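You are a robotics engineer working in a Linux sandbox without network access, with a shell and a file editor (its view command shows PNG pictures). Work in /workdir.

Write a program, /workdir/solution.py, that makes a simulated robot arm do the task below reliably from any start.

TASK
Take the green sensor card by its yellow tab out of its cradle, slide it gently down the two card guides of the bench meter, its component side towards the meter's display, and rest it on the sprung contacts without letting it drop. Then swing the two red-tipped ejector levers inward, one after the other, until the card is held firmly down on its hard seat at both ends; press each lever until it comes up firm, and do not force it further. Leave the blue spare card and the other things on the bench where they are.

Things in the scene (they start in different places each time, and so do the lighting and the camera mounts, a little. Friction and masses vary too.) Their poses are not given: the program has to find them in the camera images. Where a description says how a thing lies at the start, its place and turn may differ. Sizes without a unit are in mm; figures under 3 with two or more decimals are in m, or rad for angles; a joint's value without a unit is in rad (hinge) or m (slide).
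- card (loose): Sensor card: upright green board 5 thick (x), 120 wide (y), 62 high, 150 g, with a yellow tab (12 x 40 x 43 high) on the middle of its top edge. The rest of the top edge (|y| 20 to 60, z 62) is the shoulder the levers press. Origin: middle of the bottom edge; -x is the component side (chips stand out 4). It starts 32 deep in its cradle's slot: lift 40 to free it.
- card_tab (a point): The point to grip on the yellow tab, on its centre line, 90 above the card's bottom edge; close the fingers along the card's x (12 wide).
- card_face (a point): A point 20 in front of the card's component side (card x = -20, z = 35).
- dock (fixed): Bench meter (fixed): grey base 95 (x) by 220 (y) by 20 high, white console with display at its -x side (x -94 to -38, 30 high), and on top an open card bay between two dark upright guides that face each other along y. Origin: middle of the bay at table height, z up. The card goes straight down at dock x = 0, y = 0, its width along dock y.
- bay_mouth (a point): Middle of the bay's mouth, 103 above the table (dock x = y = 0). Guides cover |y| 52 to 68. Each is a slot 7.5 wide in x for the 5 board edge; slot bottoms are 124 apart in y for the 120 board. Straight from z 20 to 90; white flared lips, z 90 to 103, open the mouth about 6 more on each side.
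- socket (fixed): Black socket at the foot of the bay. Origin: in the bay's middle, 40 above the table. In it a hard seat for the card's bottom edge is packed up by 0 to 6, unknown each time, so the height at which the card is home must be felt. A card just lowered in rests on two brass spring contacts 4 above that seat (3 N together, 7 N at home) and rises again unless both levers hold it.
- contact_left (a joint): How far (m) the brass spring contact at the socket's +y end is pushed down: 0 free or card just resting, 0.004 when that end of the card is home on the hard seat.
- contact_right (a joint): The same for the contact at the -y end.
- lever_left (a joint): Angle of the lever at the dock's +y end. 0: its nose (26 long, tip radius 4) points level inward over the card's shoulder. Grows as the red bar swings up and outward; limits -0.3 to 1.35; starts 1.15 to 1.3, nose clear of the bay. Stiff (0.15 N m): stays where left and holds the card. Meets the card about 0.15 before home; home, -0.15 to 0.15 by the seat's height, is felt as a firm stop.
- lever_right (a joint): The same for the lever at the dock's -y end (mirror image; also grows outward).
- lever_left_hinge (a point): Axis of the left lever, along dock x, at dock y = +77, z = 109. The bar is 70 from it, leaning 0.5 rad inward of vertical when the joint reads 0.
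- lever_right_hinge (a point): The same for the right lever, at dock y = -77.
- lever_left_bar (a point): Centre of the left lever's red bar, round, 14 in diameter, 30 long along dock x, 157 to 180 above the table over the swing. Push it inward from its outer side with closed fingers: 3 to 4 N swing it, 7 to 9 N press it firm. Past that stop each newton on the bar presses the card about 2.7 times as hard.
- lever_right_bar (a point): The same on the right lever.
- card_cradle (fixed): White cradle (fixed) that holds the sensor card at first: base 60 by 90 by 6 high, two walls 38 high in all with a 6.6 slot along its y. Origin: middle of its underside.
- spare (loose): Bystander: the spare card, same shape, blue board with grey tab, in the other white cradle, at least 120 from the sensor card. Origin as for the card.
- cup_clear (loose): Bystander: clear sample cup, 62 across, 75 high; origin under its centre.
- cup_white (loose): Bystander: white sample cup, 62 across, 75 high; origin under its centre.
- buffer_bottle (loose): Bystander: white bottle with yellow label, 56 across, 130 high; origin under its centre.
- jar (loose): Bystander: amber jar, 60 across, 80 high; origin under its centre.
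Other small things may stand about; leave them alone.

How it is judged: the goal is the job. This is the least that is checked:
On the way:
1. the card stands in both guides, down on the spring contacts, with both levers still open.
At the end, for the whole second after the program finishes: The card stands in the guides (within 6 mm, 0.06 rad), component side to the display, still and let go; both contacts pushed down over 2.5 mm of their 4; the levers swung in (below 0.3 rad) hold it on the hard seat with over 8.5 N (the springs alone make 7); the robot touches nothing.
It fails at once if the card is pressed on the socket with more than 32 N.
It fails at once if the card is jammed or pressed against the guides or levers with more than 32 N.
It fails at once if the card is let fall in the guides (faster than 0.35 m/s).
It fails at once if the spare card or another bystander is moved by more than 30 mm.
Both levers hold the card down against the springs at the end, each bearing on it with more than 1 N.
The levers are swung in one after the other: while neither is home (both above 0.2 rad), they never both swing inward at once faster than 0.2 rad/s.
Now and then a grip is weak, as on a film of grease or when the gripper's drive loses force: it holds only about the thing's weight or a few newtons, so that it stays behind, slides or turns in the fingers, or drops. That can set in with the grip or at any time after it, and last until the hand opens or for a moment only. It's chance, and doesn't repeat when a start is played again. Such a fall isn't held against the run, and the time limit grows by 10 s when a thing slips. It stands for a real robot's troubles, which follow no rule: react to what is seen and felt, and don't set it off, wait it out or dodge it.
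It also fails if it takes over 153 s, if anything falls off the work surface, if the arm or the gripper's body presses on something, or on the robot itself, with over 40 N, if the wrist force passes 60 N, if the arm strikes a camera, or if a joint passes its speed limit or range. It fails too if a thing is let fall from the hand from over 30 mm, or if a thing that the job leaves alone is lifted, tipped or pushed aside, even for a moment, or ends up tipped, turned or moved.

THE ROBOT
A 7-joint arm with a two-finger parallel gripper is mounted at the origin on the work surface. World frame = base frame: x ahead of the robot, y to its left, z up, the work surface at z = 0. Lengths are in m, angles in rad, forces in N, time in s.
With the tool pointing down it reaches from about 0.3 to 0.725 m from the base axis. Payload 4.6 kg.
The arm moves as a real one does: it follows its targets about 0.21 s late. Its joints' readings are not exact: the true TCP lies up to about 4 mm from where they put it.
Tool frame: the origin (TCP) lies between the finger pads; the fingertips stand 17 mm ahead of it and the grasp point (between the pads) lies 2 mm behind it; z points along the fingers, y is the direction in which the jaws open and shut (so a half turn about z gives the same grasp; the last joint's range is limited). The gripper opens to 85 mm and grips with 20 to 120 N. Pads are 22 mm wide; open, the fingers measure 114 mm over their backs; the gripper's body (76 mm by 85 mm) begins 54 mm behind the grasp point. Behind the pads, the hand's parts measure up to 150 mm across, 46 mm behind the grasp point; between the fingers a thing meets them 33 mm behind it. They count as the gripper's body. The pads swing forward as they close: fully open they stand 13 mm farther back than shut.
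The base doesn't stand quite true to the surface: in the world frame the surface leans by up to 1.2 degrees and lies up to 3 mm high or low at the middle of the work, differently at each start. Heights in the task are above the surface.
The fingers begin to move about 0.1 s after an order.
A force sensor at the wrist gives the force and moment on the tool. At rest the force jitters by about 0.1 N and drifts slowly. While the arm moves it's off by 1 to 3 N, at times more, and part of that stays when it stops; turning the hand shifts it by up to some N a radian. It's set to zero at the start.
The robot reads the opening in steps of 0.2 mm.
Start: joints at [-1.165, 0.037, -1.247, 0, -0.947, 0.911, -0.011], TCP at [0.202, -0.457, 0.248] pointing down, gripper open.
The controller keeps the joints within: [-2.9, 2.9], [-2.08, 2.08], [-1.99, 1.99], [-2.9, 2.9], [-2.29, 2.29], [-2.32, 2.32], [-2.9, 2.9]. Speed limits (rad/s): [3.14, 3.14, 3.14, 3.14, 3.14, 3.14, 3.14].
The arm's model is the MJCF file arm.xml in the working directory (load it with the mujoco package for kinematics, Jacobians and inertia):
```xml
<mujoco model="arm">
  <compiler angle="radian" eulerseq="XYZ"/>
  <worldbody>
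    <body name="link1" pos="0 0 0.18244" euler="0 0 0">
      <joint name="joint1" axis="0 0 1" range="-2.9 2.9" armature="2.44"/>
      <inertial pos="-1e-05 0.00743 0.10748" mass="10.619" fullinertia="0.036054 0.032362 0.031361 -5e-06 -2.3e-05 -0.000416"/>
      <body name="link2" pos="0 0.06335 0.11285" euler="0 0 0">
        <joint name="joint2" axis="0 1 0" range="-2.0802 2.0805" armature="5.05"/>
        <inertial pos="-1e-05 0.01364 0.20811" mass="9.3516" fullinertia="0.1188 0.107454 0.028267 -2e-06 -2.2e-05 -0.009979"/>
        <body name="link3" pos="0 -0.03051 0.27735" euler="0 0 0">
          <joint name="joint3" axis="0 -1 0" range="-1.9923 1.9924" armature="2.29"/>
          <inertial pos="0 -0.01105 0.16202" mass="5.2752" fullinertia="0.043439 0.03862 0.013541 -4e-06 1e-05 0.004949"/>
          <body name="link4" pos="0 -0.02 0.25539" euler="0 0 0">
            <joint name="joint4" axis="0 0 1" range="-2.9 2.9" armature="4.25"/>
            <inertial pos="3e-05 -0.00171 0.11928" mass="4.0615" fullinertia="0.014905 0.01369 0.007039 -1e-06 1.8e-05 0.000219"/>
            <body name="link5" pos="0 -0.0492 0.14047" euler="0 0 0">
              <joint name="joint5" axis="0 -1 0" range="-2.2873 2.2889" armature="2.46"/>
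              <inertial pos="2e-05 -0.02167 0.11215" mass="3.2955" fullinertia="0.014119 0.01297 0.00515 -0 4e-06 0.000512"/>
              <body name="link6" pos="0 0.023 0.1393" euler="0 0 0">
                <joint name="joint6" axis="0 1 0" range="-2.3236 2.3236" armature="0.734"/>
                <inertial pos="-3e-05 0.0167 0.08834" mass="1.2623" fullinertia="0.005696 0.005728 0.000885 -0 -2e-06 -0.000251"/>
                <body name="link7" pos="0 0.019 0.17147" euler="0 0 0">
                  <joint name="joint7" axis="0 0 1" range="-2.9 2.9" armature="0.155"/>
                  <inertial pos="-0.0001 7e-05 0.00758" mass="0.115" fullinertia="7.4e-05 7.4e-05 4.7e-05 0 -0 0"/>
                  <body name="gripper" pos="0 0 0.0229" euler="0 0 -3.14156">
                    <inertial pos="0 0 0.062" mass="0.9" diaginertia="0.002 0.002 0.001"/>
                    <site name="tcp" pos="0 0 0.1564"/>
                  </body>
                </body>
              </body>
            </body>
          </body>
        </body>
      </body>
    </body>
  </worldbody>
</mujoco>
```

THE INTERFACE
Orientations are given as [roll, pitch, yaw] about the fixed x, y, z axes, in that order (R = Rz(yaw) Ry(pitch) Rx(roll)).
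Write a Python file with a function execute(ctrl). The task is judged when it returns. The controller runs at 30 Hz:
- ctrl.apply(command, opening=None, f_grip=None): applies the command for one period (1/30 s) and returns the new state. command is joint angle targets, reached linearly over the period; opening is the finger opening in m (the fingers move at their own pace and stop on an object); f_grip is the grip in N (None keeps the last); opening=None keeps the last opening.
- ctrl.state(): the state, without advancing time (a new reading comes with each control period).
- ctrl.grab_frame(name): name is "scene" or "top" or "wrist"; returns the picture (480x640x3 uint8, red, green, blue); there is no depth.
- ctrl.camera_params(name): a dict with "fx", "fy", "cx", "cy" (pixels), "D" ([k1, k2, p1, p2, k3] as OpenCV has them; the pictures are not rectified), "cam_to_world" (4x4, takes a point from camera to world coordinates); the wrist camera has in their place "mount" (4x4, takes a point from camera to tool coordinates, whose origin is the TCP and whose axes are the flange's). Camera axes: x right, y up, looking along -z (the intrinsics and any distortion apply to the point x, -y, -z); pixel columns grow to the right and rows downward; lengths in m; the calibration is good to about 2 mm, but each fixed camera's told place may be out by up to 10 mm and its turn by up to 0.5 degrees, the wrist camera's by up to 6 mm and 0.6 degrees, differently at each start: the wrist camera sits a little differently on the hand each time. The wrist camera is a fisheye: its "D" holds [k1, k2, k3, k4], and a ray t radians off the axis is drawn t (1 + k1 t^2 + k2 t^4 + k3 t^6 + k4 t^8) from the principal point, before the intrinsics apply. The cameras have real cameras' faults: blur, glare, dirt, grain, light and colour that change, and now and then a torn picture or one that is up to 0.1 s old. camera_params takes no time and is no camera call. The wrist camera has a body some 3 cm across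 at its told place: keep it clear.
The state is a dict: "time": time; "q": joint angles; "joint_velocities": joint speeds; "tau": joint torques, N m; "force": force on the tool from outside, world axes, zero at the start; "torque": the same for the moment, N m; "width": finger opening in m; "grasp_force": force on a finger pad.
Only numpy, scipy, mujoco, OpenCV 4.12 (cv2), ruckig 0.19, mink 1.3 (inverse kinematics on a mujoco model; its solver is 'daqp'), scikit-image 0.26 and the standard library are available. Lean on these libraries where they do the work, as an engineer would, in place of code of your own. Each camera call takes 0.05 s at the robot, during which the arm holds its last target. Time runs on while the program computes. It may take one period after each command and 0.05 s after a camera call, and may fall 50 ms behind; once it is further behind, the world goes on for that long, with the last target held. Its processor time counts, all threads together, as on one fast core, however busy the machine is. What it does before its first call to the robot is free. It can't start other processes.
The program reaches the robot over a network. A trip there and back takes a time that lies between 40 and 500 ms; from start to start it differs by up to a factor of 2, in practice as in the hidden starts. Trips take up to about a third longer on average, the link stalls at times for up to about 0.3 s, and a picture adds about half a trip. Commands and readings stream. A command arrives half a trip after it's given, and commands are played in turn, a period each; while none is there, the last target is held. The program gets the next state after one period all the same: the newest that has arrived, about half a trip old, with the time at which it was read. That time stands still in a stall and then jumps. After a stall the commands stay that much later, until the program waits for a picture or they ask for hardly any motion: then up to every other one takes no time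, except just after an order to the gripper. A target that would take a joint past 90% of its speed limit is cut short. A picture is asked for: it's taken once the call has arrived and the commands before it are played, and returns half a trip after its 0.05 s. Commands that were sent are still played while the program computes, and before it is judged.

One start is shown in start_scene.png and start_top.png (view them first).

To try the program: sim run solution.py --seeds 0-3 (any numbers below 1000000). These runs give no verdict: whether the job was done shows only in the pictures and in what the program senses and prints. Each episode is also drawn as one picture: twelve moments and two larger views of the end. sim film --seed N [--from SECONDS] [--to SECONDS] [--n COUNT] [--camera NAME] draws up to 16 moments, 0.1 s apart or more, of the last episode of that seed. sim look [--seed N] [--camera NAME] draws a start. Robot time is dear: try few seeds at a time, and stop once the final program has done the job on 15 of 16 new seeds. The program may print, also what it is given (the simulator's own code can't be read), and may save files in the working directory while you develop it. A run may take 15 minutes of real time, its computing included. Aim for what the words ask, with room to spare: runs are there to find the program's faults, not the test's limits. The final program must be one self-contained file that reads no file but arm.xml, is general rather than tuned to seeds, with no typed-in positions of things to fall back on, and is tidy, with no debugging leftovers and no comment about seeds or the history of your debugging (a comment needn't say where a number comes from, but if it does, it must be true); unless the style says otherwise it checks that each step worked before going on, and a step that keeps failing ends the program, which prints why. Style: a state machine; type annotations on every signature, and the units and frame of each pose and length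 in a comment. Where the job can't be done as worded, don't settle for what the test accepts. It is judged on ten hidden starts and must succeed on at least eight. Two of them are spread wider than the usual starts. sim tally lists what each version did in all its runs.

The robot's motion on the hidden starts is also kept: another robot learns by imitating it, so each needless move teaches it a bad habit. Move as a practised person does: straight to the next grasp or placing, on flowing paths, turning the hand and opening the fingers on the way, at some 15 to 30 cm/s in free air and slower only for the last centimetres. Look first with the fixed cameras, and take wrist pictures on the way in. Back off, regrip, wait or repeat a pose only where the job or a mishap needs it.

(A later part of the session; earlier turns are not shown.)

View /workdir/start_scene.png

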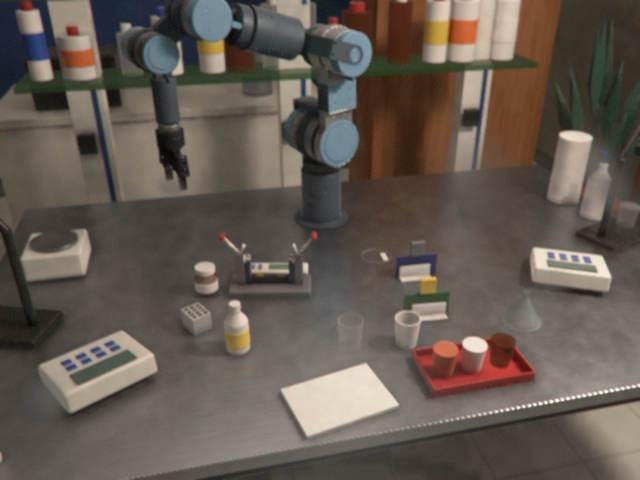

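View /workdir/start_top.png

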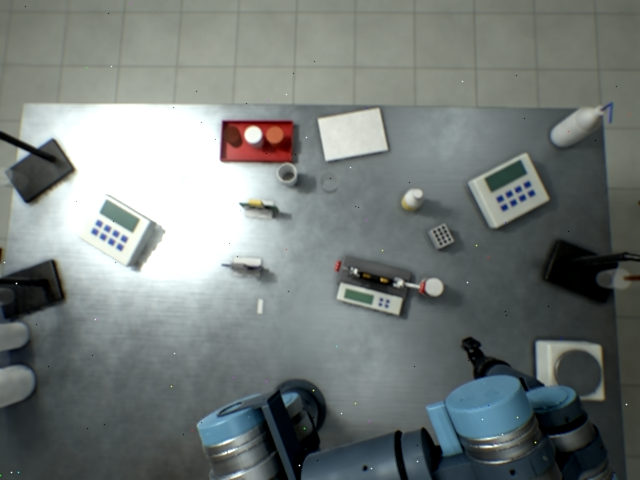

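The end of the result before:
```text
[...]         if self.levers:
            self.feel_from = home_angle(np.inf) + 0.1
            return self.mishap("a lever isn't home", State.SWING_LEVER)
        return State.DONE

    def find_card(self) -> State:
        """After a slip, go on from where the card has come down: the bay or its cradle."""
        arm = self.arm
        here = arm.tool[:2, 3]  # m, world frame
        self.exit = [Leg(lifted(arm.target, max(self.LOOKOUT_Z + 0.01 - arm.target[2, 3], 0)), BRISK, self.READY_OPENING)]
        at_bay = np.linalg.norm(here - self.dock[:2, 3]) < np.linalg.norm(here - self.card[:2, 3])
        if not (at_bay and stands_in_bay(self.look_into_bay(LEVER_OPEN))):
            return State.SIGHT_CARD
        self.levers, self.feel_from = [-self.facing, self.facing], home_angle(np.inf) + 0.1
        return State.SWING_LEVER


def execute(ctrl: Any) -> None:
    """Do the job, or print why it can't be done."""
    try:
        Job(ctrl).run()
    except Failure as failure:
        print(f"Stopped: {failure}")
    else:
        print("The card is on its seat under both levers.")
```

```bash
cd /workdir && echo 4 > data/batch && time sim run dev.py --seeds 15,16,20,23 2>&1 | tail -150
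```

```text
seed 15: ran (44.63 s, 0.72 s of it while the program computed)
  peaks (forces smoothed over 0.04 s; joint_speed as a share of its limit): {'wrist_N': 9.43, 'joint_speed': 0.3}
  printed:
    log 483610
      0.0 s  SURVEY
      1.1 s  SIGHT_CARD
       fit {'tool': 0.9, 'palm': 0.58, 'card': 0.91} [ 1.8  0.2  2.7  0.4  0.6 -0.1 -0.9 -0.4 -0.5  1.   0.3  0.8]
      5.7 s  GRASP
      8.6 s  CARRY
     11.7 s  SIGHT_BAY
    grip [ 0.    -1.2    2.018] [0.02 0.   0.  ]
       fit {'card': 0.9, 'dock': 1.0, 'left': 1.0, 'right': 0.81} [ 0.5  0.6  0.5 -0.2  0.4  0.2  0.3 -2.7  1.2  0.8  0.1  0.4 -0.1  0.8 -1.2  1.6  0.3 -0.3  0.   0.1 -0.8]
     12.7 s  LOWER
    rest 0.05044714049138638 0.04793563389788489 [-0.425  0.464  2.673]
     20.7 s  RELEASE
     21.2 s  SWING_LEVER
    lever -1 from 0.23564219251629379 angle 0.07748046251117754 2.9993967450774046 7.120692484381869 0.0
     30.7 s  SWING_LEVER
    lever 1 from 0.17748046251117755 angle 0.0172830276511377 3.334916552560985 7.123471009046933 0.0
     40.5 s  INSPECT
       fit {'dock': 1.0, 'contacts': 1.0, 'left': 0.93, 'right': 0.84, 'card': 0.94} [ 0.2  0.3 -0.2  0.1  0.1  0.1 -0.3 -0.  -0.2  0.6 -0.   0.3  0.  -0.9 -1.2  0.3 -0.5  0.7  0.3  0.2 -0.3]
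    angles [0.051 0.07 ] [ 0.325 -0.922 47.84 ]
    The card is on its seat under both levers.
seed 16: ran (44.34 s, 0.74 s of it while the program computed)
  peaks (forces smoothed over 0.04 s; joint_speed as a share of its limit): {'wrist_N': 9.25, 'joint_speed': 0.28}
  printed:
    log 457161
      0.0 s  SURVEY
      1.1 s  SIGHT_CARD
       fit {'tool': 0.88, 'palm': 0.62, 'card': 0.97} [ 0.6 -1.   1.7  0.4 -0.5  0.1 -0.3 -0.8 -0.6  0.3  0.6  0.9]
      5.6 s  GRASP
      8.3 s  CARRY
     11.3 s  SIGHT_BAY
    grip [-0.    -1.9    1.004] [-0.01  0.   -0.  ]
       fit {'card': 1.0, 'dock': 1.0, 'contacts': 0.91, 'left': 0.5, 'right': 0.95} [ 0.3 -0.   0.2 -0.2 -0.6  0.2 -1.  -1.   0.2  0.3 -0.2  0.  -0.2  0.  -0.2  0.1  0.6 -1.2 -0.3 -0.1  0.2]
     12.2 s  LOWER
    rest 0.047412125677879405 0.04430457053110373 [0.033 0.017 2.592]
     21.2 s  RELEASE
     21.7 s  SWING_LEVER
    lever -1 from 0.13585165145597314 angle -0.03401421275014348 2.9086724077720456 7.193139069040924 0.0
     31.4 s  SWING_LEVER
    lever 1 from 0.06598578724985653 angle -0.061129204767377696 3.1115385298286196 7.237963537077453 0.0
     40.3 s  INSPECT
       fit {'dock': 1.0, 'contacts': 1.0, 'left': 0.93, 'right': 0.97, 'card': 0.89} [ 0.2 -0.2  0.1 -0.2 -0.3 -0.1 -0.5 -0.3  0.1 -0.2  0.5 -0.1 -0.   0.5  0.7  0.6 -0.2 -0.1  0.1 -0.3  0.4]
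    angles [-0.029 -0.041] [ 0.613 -0.424 44.53 ]
    The card is on its seat under both levers.
seed 20: ran (42.58 s, 0.82 s of it while the program computed)
  peaks (forces smoothed over 0.04 s; joint_speed as a share of its limit): {'wrist_N': 9.84, 'joint_speed': 0.37}
  printed:
    log 454339
      0.0 s  SURVEY
      1.0 s  SIGHT_CARD
       fit {'tool': 0.84, 'palm': 0.75, 'card': 0.91} [ 0.1  0.2  1.6  0.4 -0.   0.7 -0.2 -0.5 -0.9  0.3 -0.7  0.1]
      5.2 s  GRASP
      8.0 s  CARRY
     10.4 s  SIGHT_BAY
    grip [ 0.    -3.8    4.018] [-0.02 -0.    0.  ]
       fit {'card': 0.77, 'dock': 1.0, 'contacts': 1.0, 'left': 0.9, 'right': 0.84} [-0.3 -0.1  0.2 -0.2 -0.2  0.6 -2.1 -1.7  0.2  0.6 -0.9  0.  -0.2  0.1 -0.3 -0.  -1.1 -0.6 -0.  -0.1  0.5]
     11.3 s  LOWER
    rest 0.046353294431150896 0.04329518877097441 [-0.256  0.345  2.634]
     20.5 s  RELEASE
     21.0 s  SWING_LEVER
    lever -1 from 0.09512414340561916 angle 0.016303067613313137 3.2980115651171062 7.192037895564922 0.0
     29.2 s  SWING_LEVER
    lever 1 from 0.11630306761331315 angle -0.02252550392955178 3.196761125965258 7.182418444221692 0.0
     38.5 s  INSPECT
       fit {'dock': 1.0, 'left': 0.88, 'right': 0.97, 'card': 0.94} [-0.2 -0.2  0.2 -0.   0.3  0.1 -0.  -0.5  0.2 -0.1 -0.8  0.1 -0.  -0.4 -0.2  0.7 -0.4 -0.2  0.2  0.2 -0.1]
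    angles [0.024 0.012] [ 0.72  -0.794 44.022]
    The card is on its seat under both levers.
seed 23: ran (45.53 s, 0.74 s of it while the program computed)
  peaks (forces smoothed over 0.04 s; joint_speed as a share of its limit): {'wrist_N': 9.41, 'joint_speed': 0.38}
  printed:
    log 412368
      0.0 s  SURVEY
      1.0 s  SIGHT_CARD
       fit {'tool': 0.92, 'palm': 0.78, 'card': 0.93} [-0.  -0.5  2.6  0.4 -0.2 -0.2 -0.1 -0.7 -0.6 -0.1 -0.4  0.4]
      5.2 s  GRASP
      8.0 s  CARRY
     10.4 s  SIGHT_BAY
    grip [-0.    -1.9    1.004] [-0.01  0.   -0.  ]
       fit {'card': 0.87, 'dock': 1.0, 'contacts': 1.0, 'right': 0.85} [ 1.1 -0.   0.4 -0.2 -0.1  0.2 -0.2 -1.5  0.6  0.3  0.3  0.5 -0.2  0.2 -0.2  0.1 -0.1 -0.8 -0.2  0.   0.4]
     11.3 s  LOWER
    rest 0.045711536880845456 0.04266773788495458 [-0.873  0.041  2.794]
     20.8 s  RELEASE
     21.4 s  SWING_LEVER
    lever -1 from 0.07042342015436678 angle -0.11105942722571027 3.164814310615889 7.125742528897547 0.0
     32.0 s  SWING_LEVER
    lever 1 from -0.011059427225710267 angle -0.15876281809400652 3.028265780571507 7.125090627504281 0.0
     41.5 s  INSPECT
       fit {'dock': 1.0, 'contacts': 0.4, 'left': 0.83, 'right': 0.84, 'card': 0.82} [ 0.2 -0.2  0.2 -0.2 -0.2 -0.  -0.6 -0.7 -0.1  0.   0.3  0.  -0.   1.8  2.2  1.2  0.6  0.1 -0.1 -0.4 -0.2]
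    angles [-0.109 -0.13 ] [ 1.226  1.195 45.233]
    The card is on its seat under both levers.
seed 15 drawn, picture: /workdir/pics/film_24_15.png
seed 16 drawn, picture: /workdir/pics/film_24_16.png
seed 20 drawn, picture: /workdir/pics/film_24_20.png
seed 23 drawn, picture: /workdir/pics/film_24_23.png
4 run

real	1m16.618s
user	0m0.035s
sys	0m0.019s
```

View /workdir/pics/film_24_20.png

```bash
cd /workdir && python lev.py 483610 457161 454339 412368; cat lev.py; sim --help; sim tally | tail -3
```

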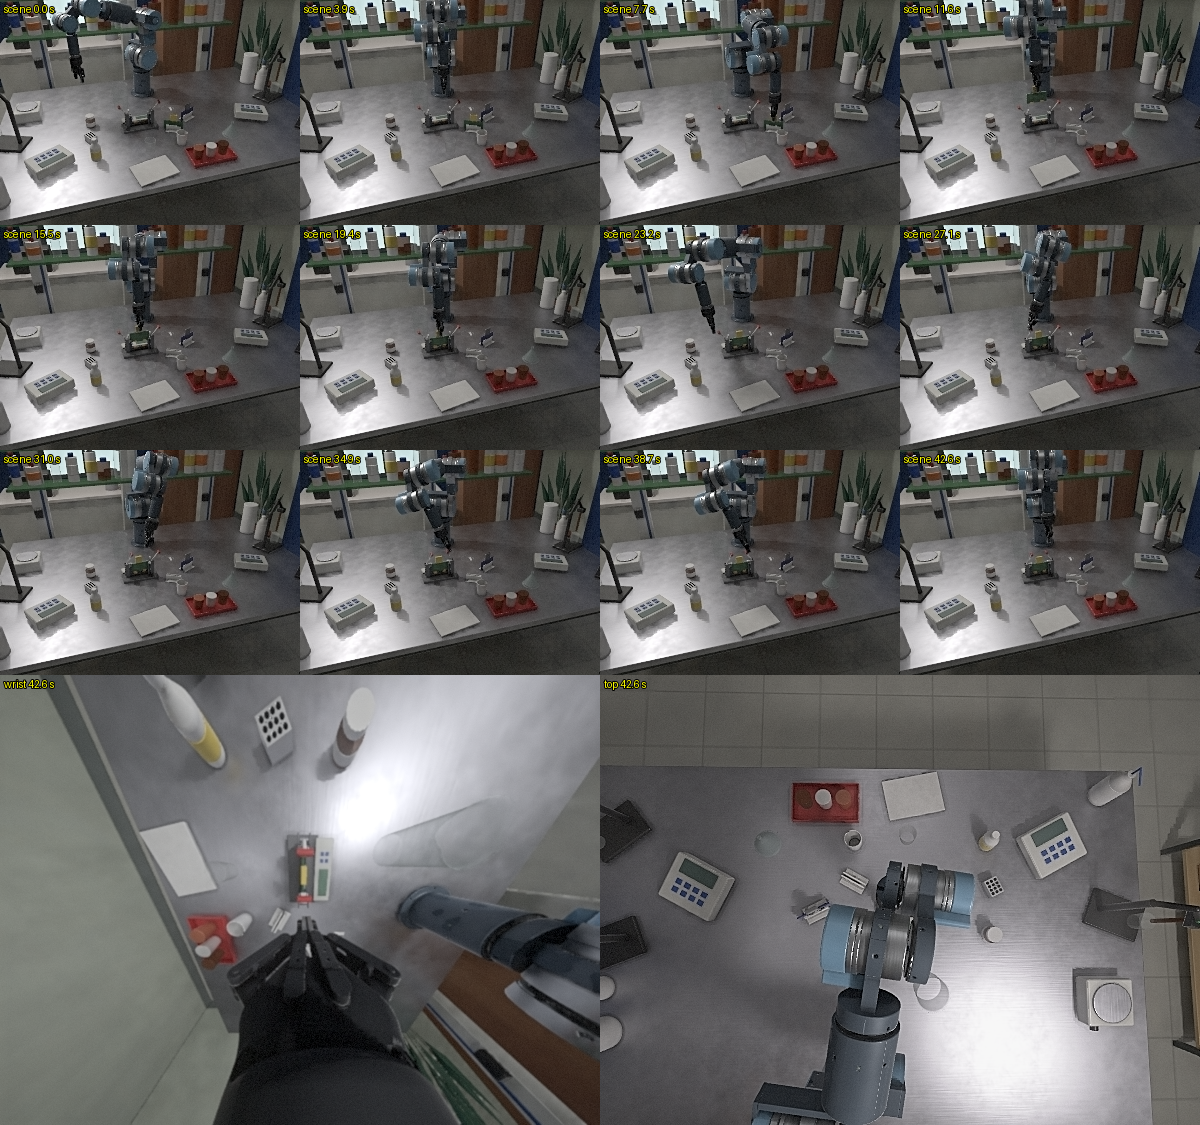

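```text
from show import *
P=[]
for n in sys.argv[1:]:
    s=series(int(n)); t=s['t']; m=t>t[np.nonzero(s['w']>.011)[0][-1]]
    T=s['T'][m]; sd=np.sign(T[:,1,3]); tt=np.c_[0*sd,sd*np.cos(.5),np.sin(.5)+0*sd]
    P.append((f'{n} F xyz',t,s['F'])); P.append(('tangential F, M/.165, lead mm',t[m],np.c_[(s['F'][m]*tt).sum(1),(sd*s['M'][m,0]+.26)/.165,np.clip(-((s['C'][m,:3,3]-T[:,:3,3])*tt).sum(1)*1e3,-2,5)]))
plot(P,'m2.png',h=240)
usage: sim [-h] {run,look,film,tally} ...

positional arguments:
  {run,look,film,tally}

options:
  -h, --help            show this help message and exit
version 8, dev.py: 4 runs, on seeds 9,13-14,18; peak wrist force 10 N, highest fall 0 mm, largest shift of a thing to be left alone 0 mm
version 9, dev.py: 4 runs, on seeds 15-16,20,23; peak wrist force 10 N, highest fall 0 mm, largest shift of a thing to be left alone 0 mm
The program as it stands hasn't run.
```

View /workdir/m2.png

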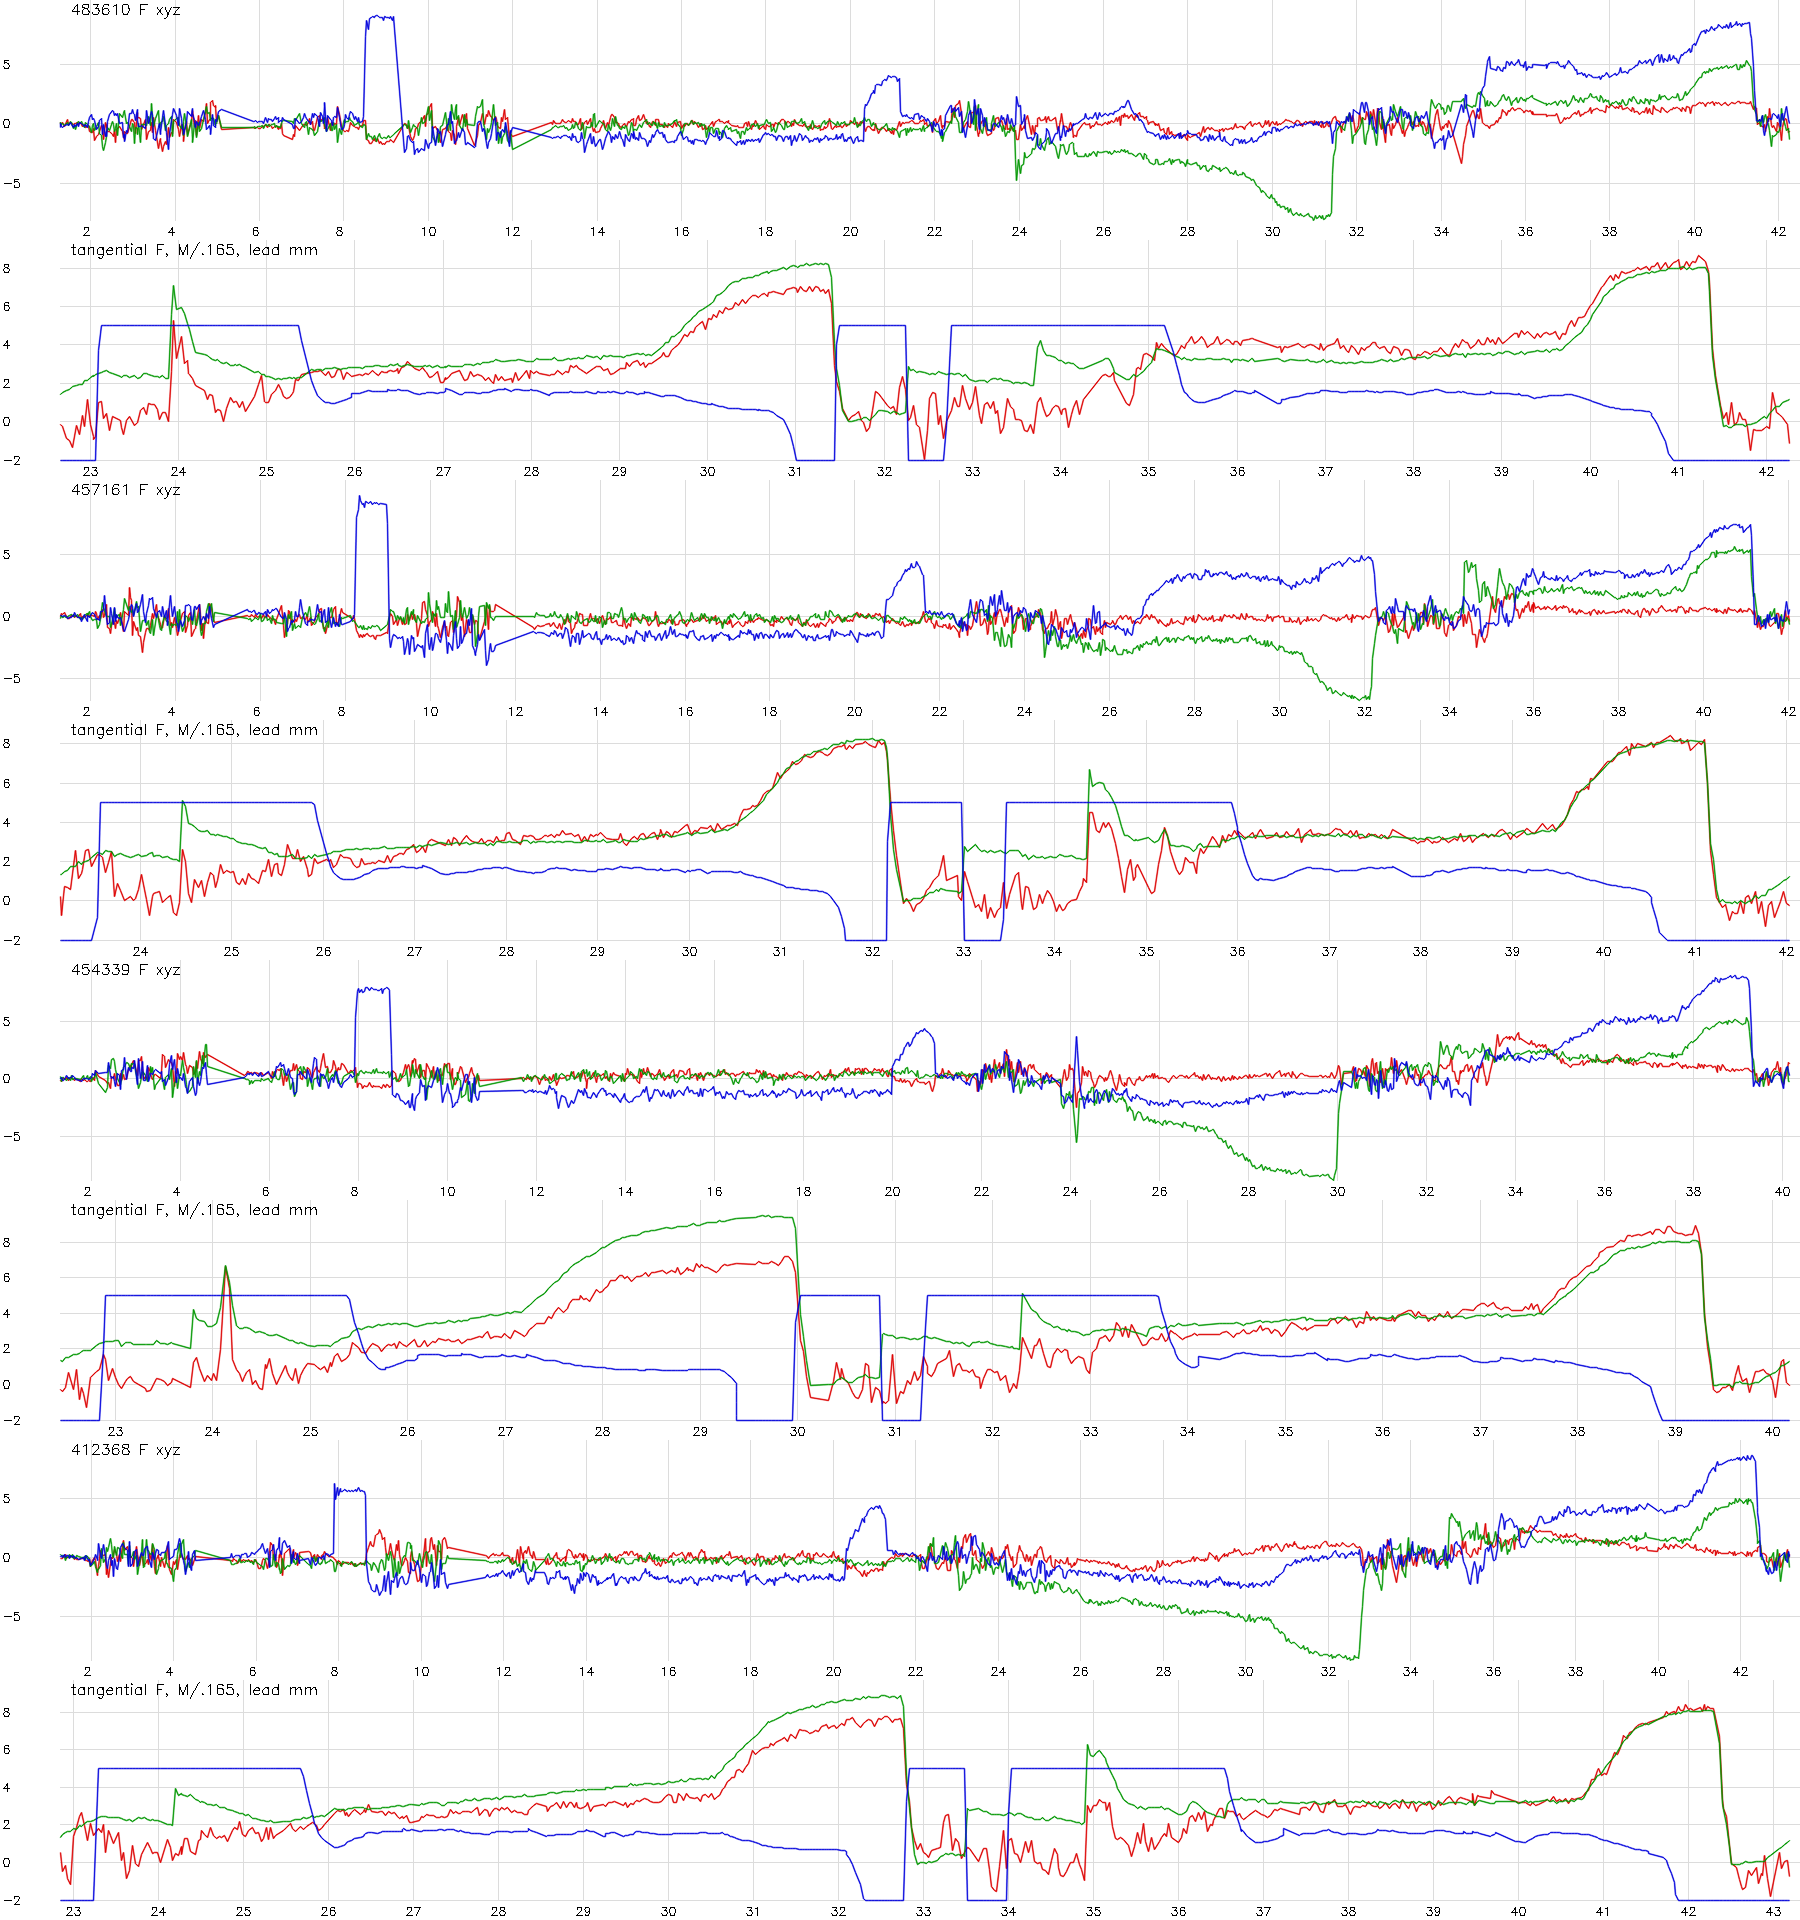

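```bash
cd /workdir && cat > inject.py <<'EOF'

# ---- dev only: imitate slips by letting go of the card for a moment
_apply = _Rec.apply
_S = dict(job=None, n=0, done=False)
_init = Job.__init__
def _ji(self, ctrl): _S['job'] = self; _init(self, ctrl)
Job.__init__ = _ji
def apply(s, q, opening=None, f_grip=None):
    j = _S['job']
    if j is not None and hasattr(j, 'visits'):
        if not _S['done'] and TRIGGER(j):
            _S['done'] = True; _S['n'] = LOOSE; print('   INJECT at', round(j.arm.time, 1))
        if _S['n'] > 0:
            _S['n'] -= 1
            if opening is None: opening = 0.0135 if _S['n'] else 0.0; f_grip = 20.0
    return _apply(s, q, opening, f_grip)
_Rec.apply = apply
def offset_grasp(which, dz, dy, turn):
    g = Job.grasp
    def grasp(self):
        if self.visits[State.GRASP] != which: return g(self)
        card = self.card
        self.card = card @ pose((0, dy, 0.09 + dz), (turn, 0, 0)) @ pose((0, 0, -0.09))
        r = g(self)
        return r
    Job.grasp = grasp
EOF
mk(){ (cat dev.py inject.py; echo "$2") > dev_$1.py; }
mk A "TRIGGER=lambda j: j.visits[State.CARRY]==1; LOOSE=30; offset_grasp(2, 0.015, 0.0, 0.03)"
mk B "TRIGGER=lambda j: j.visits[State.LOWER]==1 and j.card_height(j.arm.target)<0.094; LOOSE=15; Job.CHIPS=10
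Job.choose_facing=(lambda f: lambda s: f(s))(Job.choose_facing)"
mk C "TRIGGER=lambda j: j.visits[State.LOWER]==1 and j.card_height(j.arm.target)<0.068; LOOSE=15"
echo 5 > data/batch
(sim run dev_A.py --seeds 17 > A.txt 2>&1 &  sim run dev_B.py --seeds 19 > B.txt 2>&1 & sim run dev_C.py --seeds 21 > C.txt 2>&1 & wait); cat A.txt B.txt C.txt
```

```text
seed 17: ran (53.5 s, 0.82 s of it while the program computed)
  peaks (forces smoothed over 0.04 s; joint_speed as a share of its limit): {'wrist_N': 10.71, 'joint_speed': 0.3}
  printed:
    log 531961
      0.0 s  SURVEY
      1.1 s  SIGHT_CARD
       fit {'tool': 0.79, 'palm': 0.68, 'card': 0.93} [ 0.5  1.1  2.8  0.5 -0.7 -0.3 -0.4 -0.2 -0.   0.6  0.3  0.6]
      5.5 s  GRASP
      8.4 s  CARRY
       INJECT at 8.4
             the card has slipped out of the fingers
     10.1 s  FIND_CARD
     10.1 s  SIGHT_CARD
       fit {'tool': 0.8, 'palm': 0.72, 'card': 0.93} [ 0.4  0.7  0.1  0.  -0.3 -0.1 -0.6 -0.1  0.   0.8  0.1  0.3]
     12.6 s  GRASP
     15.4 s  CARRY
     18.9 s  SIGHT_BAY
    grip [  0.     -2.8   -13.982] [-0.02 -0.    0.  ]
             the card has moved in the fingers
       fit {'card': 0.85, 'dock': 1.0, 'contacts': 0.81, 'left': 0.92, 'right': 1.0} [-0.1  0.4 -0.2 -0.1 -1.  -0.1 -1.4  0.2  0.3  0.4 -0.4 -0.4 -0.1  0.5 -0.9  0.9 -0.3 -1.4  0.4  0.   0.3]
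     19.7 s  LOWER
    rest 0.04817279739848974 0.04504344241762302 [-0.332  0.159  2.68 ]
     28.7 s  RELEASE
     29.2 s  SWING_LEVER
    lever -1 from 0.23564219251629379 angle 0.053132963756954345 2.8200306013889076 7.239830596349015 -0.09999999999999998
     40.4 s  SWING_LEVER
    lever 1 from 0.15313296375695434 angle 0.03453958008601154 3.6881031357622707 7.154349566614692 0.0
     49.5 s  INSPECT
       fit {'dock': 1.0, 'contacts': 1.0, 'left': 0.85, 'right': 0.92, 'card': 0.99} [-0.   0.2 -0.  -0.  -0.3 -0.1 -0.4  0.   0.2  0.3  0.2 -0.4 -0.  -1.  -1.1 -0.2 -0.6  0.1  0.5  0.4 -0.2]
    angles [0.059 0.068] [-0.175 -1.149 45.271]
    The card is on its seat under both levers.
seed 17 drawn, picture: /workdir/pics/film_25_17.png
1 run
seed 19: ran (44.9 s, 1.05 s of it while the program computed)
  peaks (forces smoothed over 0.04 s; joint_speed as a share of its limit): {'wrist_N': 9.34, 'joint_speed': 0.33}
  printed:
    log 510261
      0.0 s  SURVEY
      1.1 s  SIGHT_CARD
       fit {'tool': 0.81, 'palm': 0.79, 'card': 0.98} [ 1.2 -0.2  0.4  0.1  0.  -0.1 -0.5 -0.4 -0.6  0.  -0.5  0.1]
       fit {'tool': 0.81, 'palm': 0.71, 'card': 0.96} [ 0.1  0.1 -0.   0.1 -0.1 -0.  -0.1 -0.3 -0.3  0.3 -0.3  0.4]
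      8.1 s  GRASP
     10.9 s  CARRY
     14.0 s  SIGHT_BAY
    grip [ 0. -0.  1.] [-0.  0.  0.]
       fit {'card': 0.91, 'dock': 1.0, 'contacts': 1.0, 'left': 0.5, 'right': 0.79} [-0.3  0.3  0.  -0.  -0.3  0.  -0.7 -0.6  0.7  0.1 -0.3 -0.2 -0.4  0.4 -0.6  0.9 -0.7 -1.  -0.2 -0.1 -1.1]
     15.0 s  LOWER
       INJECT at 17.5
             the card has slipped out of the fingers
     18.7 s  FIND_CARD
       fit {'dock': 1.0, 'contacts': 1.0, 'left': 0.98, 'right': 0.8, 'card': 0.99} [ 0.3  0.4 -0.2  0.1 -0.2 -0.  -0.4  0.6  0.   0.3  0.5  0.2  0.  -0.9 -0.9 -0.2  0.4  0.2 -0.2 -0.4 -0.8]
     21.1 s  SWING_LEVER
    lever -1 from 0.2156421925162938 angle -0.02671249814994665 2.437068374359626 6.848234441900225 0.0
     33.0 s  SWING_LEVER
    lever 1 from 0.07328750185005335 angle -0.010003912634819256 3.372070072774637 7.1087348388402996 0.0
     40.8 s  INSPECT
       fit {'dock': 1.0, 'contacts': 1.0, 'left': 0.86, 'right': 0.92, 'card': 0.95} [ 0.1  0.2 -0.1  0.  -0.2 -0.  -0.5  0.2 -0.   0.1  0.2  0.  -0.  -0.1  0.   0.  -0.1 -0.7  0.5 -0.3 -0.5]
    angles [ 0.008 -0.002] [ 0.029 -0.138 42.206]
    The card is on its seat under both levers.
seed 19 drawn, picture: /workdir/pics/film_26_19.png
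1 run
seed 21: ran (47.5 s, 0.73 s of it while the program computed)
  peaks (forces smoothed over 0.04 s; joint_speed as a share of its limit): {'wrist_N': 9.07, 'joint_speed': 0.29}
  printed:
    log 549279
      0.0 s  SURVEY
      1.2 s  SIGHT_CARD
       fit {'tool': 0.86, 'palm': 0.79, 'card': 0.94} [ 0.2  0.5  1.8 -0.3 -0.9  0.1 -0.3 -0.  -0.9  0.1  1.2  0.3]
      5.8 s  GRASP
      8.6 s  CARRY
     11.7 s  SIGHT_BAY
    grip [ 0.    -2.8    1.018] [-0.02 -0.    0.  ]
       fit {'card': 0.81, 'dock': 1.0, 'contacts': 0.82, 'left': 0.14, 'right': 0.91} [ 0.6 -0.2  0.2 -0.4 -1.  -0.1 -0.9 -0.8  0.2 -0.  -0.1 -0.1 -0.2  0.5  0.  -0.2  1.5 -0.8  0.  -0.2 -0.3]
     12.7 s  LOWER
       INJECT at 18.0
    rest 0.06474687488613028 0.05903127844074066 [-0.289 -0.042  2.781]
    grip [ -0.      2.599 -16.928] [ 0.04 -0.   -0.  ]
             the card has moved in the fingers
     20.7 s  RELEASE
     21.3 s  SWING_LEVER
    lever -1 from 0.23564219251629379 angle -0.026541390405376484 2.835338988467104 7.174255250614372 0.0
     34.4 s  SWING_LEVER
    lever 1 from 0.07345860959462353 angle -0.03988311221170653 3.3690170347772357 7.113676726524352 0.0
     43.4 s  INSPECT
       fit {'dock': 1.0, 'contacts': 1.0, 'left': 0.71, 'right': 0.89, 'card': 0.94} [ 0.2 -0.2  0.1 -0.3 -0.6 -0.2 -0.2 -0.4 -0.3 -0.3  1.2 -0.4 -0.   0.1  0.5  0.  -0.3  0.2 -0.2  0.2 -0.3]
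    angles [-0.003 -0.031] [ 0.017 -0.655 45.979]
    The card is on its seat under both levers.
seed 21 drawn, picture: /workdir/pics/film_27_21.png
1 run
```

```bash
cd /workdir && mk(){ (cat dev.py inject.py; echo "$2") > dev_$1.py; }
mk A "TRIGGER=lambda j: False; LOOSE=0
_sc=Job.sight_card
def sc(s):
    r=_sc(s); s.card=s.card@pose(turn=(0,0,np.pi)); s.choose_facing(); print('facing',s.facing); return r
Job.sight_card=sc"
mk B "TRIGGER=lambda j: j.visits[State.LOWER]==1 and j.card_height(j.arm.target)<0.165; LOOSE=15"
mk C "TRIGGER=lambda j: j.visits[State.CARRY]==1 and j.arm.target[2,3]>0.245; LOOSE=15"
echo 6 > data/batch
(sim run dev_A.py --seeds 22 > A.txt 2>&1 &  sim run dev_B.py --seeds 24 > B.txt 2>&1 & sim run dev_C.py --seeds 25 > C.txt 2>&1 & wait); cat A.txt B.txt C.txt
```

```text
seed 22: ran (46.09 s, 0.76 s of it while the program computed)
  peaks (forces smoothed over 0.04 s; joint_speed as a share of its limit): {'wrist_N': 14.14, 'joint_speed': 0.48}
  printed:
    log 691192
      0.0 s  SURVEY
      1.1 s  SIGHT_CARD
       fit {'tool': 0.76, 'palm': 0.79, 'card': 0.88} [-0.1 -0.3 -0.7 -0.  -0.4  0.3  0.1 -0.2 -1.4 -0.1  0.   0.8]
    facing -1
      5.7 s  GRASP
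      8.7 s  CARRY
     12.9 s  SIGHT_BAY
    grip [0.    1.9   0.004] [ 0.01 -0.    0.  ]
       fit {'card': 0.87, 'dock': 0.99, 'left': 0.85} [-0.1 -0.   0.1 -0.1 -0.1  0.5  1.5  1.2  0.3 -0.4  0.6  0.2  0.1  0.  -0.8 -0.2  1.  -0.8 -0.  -0.6  0. ]
     13.9 s  LOWER
    rest 0.045010620381711594 0.04184765098635189 [-0.512 -0.671  2.676]
     23.8 s  RELEASE
     24.4 s  SWING_LEVER
    lever 1 from 0.04341054299903506 angle -0.05667723945914985 3.4564792041211234 7.14594984993098 0.0
     32.9 s  SWING_LEVER
    lever -1 from 0.04332276054085016 angle -0.05430537898252092 3.428544737749364 7.118406397780315 -0.14999999999999997
     41.9 s  INSPECT
       fit {'dock': 1.0, 'contacts': 0.94, 'left': 0.72, 'right': 0.88, 'card': 0.92} [-0.  -0.2  0.1 -0.1  0.1  0.  -0.3  0.2 -0.   0.2  0.1  0.1  0.1  0.6  0.3  0.6 -0.  -0.4  0.   0.1 -0.3]
    angles [-0.036 -0.019] [ 0.596 -0.085 43.431]
    The card is on its seat under both levers.
seed 22 drawn, picture: /workdir/pics/film_29_22.png
1 run
seed 24: ran (42.72 s, 1.18 s of it while the program computed)
  peaks (forces smoothed over 0.04 s; joint_speed as a share of its limit): {'wrist_N': 16.19, 'joint_speed': 0.28}
  printed:
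    log 603255
      0.0 s  SURVEY
      1.3 s  SIGHT_CARD
       fit {'tool': 0.68, 'palm': 0.79, 'card': 0.89} [ 1.6  1.9  1.2 -0.3  0.4  0.3 -0.4  0.9 -1.  -0.3 -0.7 -0. ]
      6.0 s  GRASP
      9.0 s  CARRY
     11.8 s  SIGHT_BAY
    grip [-0.   -4.7   5.04] [-0.03  0.   -0.  ]
       fit {'card': 0.86, 'dock': 1.0, 'contacts': 0.59, 'left': 1.0, 'right': 0.94} [-0.1  0.4  0.6 -0.1  0.6  0.5 -0.4 -2.1  2.   0.8 -0.3  0.3 -0.7  0.7 -1.   0.5 -1.1  1.6  0.  -0.1  0.2]
     12.8 s  LOWER
       INJECT at 13.6
             the card has slipped out of the fingers
     14.8 s  FIND_CARD
       fit {'dock': 1.0, 'contacts': 1.0, 'left': 0.6, 'right': 1.0, 'card': 0.81} [ 0.   0.3 -0.1  0.1  0.   0.   0.2  0.   0.4  0.5  0.1 -0.  -0.  -1.   0.2 -0.4 -1.1  2.   0.5  0.2 -0.1]
     17.2 s  SWING_LEVER
    lever -1 from 0.2156421925162938 angle 0.08196365848906265 2.441566115191253 6.851300783049657 0.0
     27.0 s  SWING_LEVER
    lever 1 from 0.18196365848906265 angle -0.005623404296197577 3.3929375386839684 7.155262426762298 0.0
     38.5 s  INSPECT
       fit {'dock': 1.0, 'contacts': 1.0, 'left': 0.83, 'right': 0.94, 'card': 0.98} [ 0.1  0.1 -0.1  0.   0.1  0.1  0.  -0.3 -0.2  0.4  0.   0.2  0.  -0.7 -1.  -0.7 -0.6  0.6  0.5  0.1 -0.3]
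    angles [0.041 0.058] [-0.673 -1.277 47.44 ]
    The card is on its seat under both levers.
seed 24 drawn, picture: /workdir/pics/film_28_24.png
1 run
seed 25: ran (24.87 s, 0.84 s of it while the program computed)
  peaks (forces smoothed over 0.04 s; joint_speed as a share of its limit): {'wrist_N': 14.61, 'joint_speed': 0.41}
  printed:
    log 684373
      0.0 s  SURVEY
      1.4 s  SIGHT_CARD
       fit {'tool': 0.92, 'palm': 0.58, 'card': 0.93} [ 1.3 -0.6  0.6  0.4  0.4  0.2 -0.6 -0.3 -1.1  0.4  0.6  0.3]
      6.0 s  GRASP
      9.2 s  CARRY
       INJECT at 10.2
             the card has slipped out of the fingers
     11.8 s  FIND_CARD
     11.8 s  SIGHT_CARD
       fit {'tool': 0.94, 'palm': 0.5, 'card': 0.37} [-0.2  0.1 -0.   0.2  0.3  0.1  0.7  1.9  0.4 -0.1  0.2  0.2]
             the wrist picture doesn't show the card standing
     14.9 s  SIGHT_CARD
       fit {'tool': 0.91, 'palm': 0.75, 'card': 0.2} [ 0.2  0.3 -0.1 -0.2  0.5  0.1 -1.  -0.   1.5  0.2  0.4 -0.3]
             the wrist picture doesn't show the card standing
     17.5 s  SIGHT_CARD
       fit {'tool': 0.88, 'palm': 0.75, 'card': 0.2} [ 0.1  0.1 -0.2 -0.3  0.7  0.2  0.4  0.7 -1.   0.1  0.   1. ]
             the wrist picture doesn't show the card standing
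     20.1 s  SIGHT_CARD
       fit {'tool': 0.95, 'palm': 0.62, 'card': 0.26} [-0.2  0.1 -0.   0.   0.4  0.1 -0.2  0.1 -0.3  0.1  0.1 -0.5]
             the wrist picture doesn't show the card standing
    Stopped: SIGHT_CARD keeps failing: the wrist picture doesn't show the card standing
seed 25 drawn, picture: /workdir/pics/film_30_25.png
1 run
```

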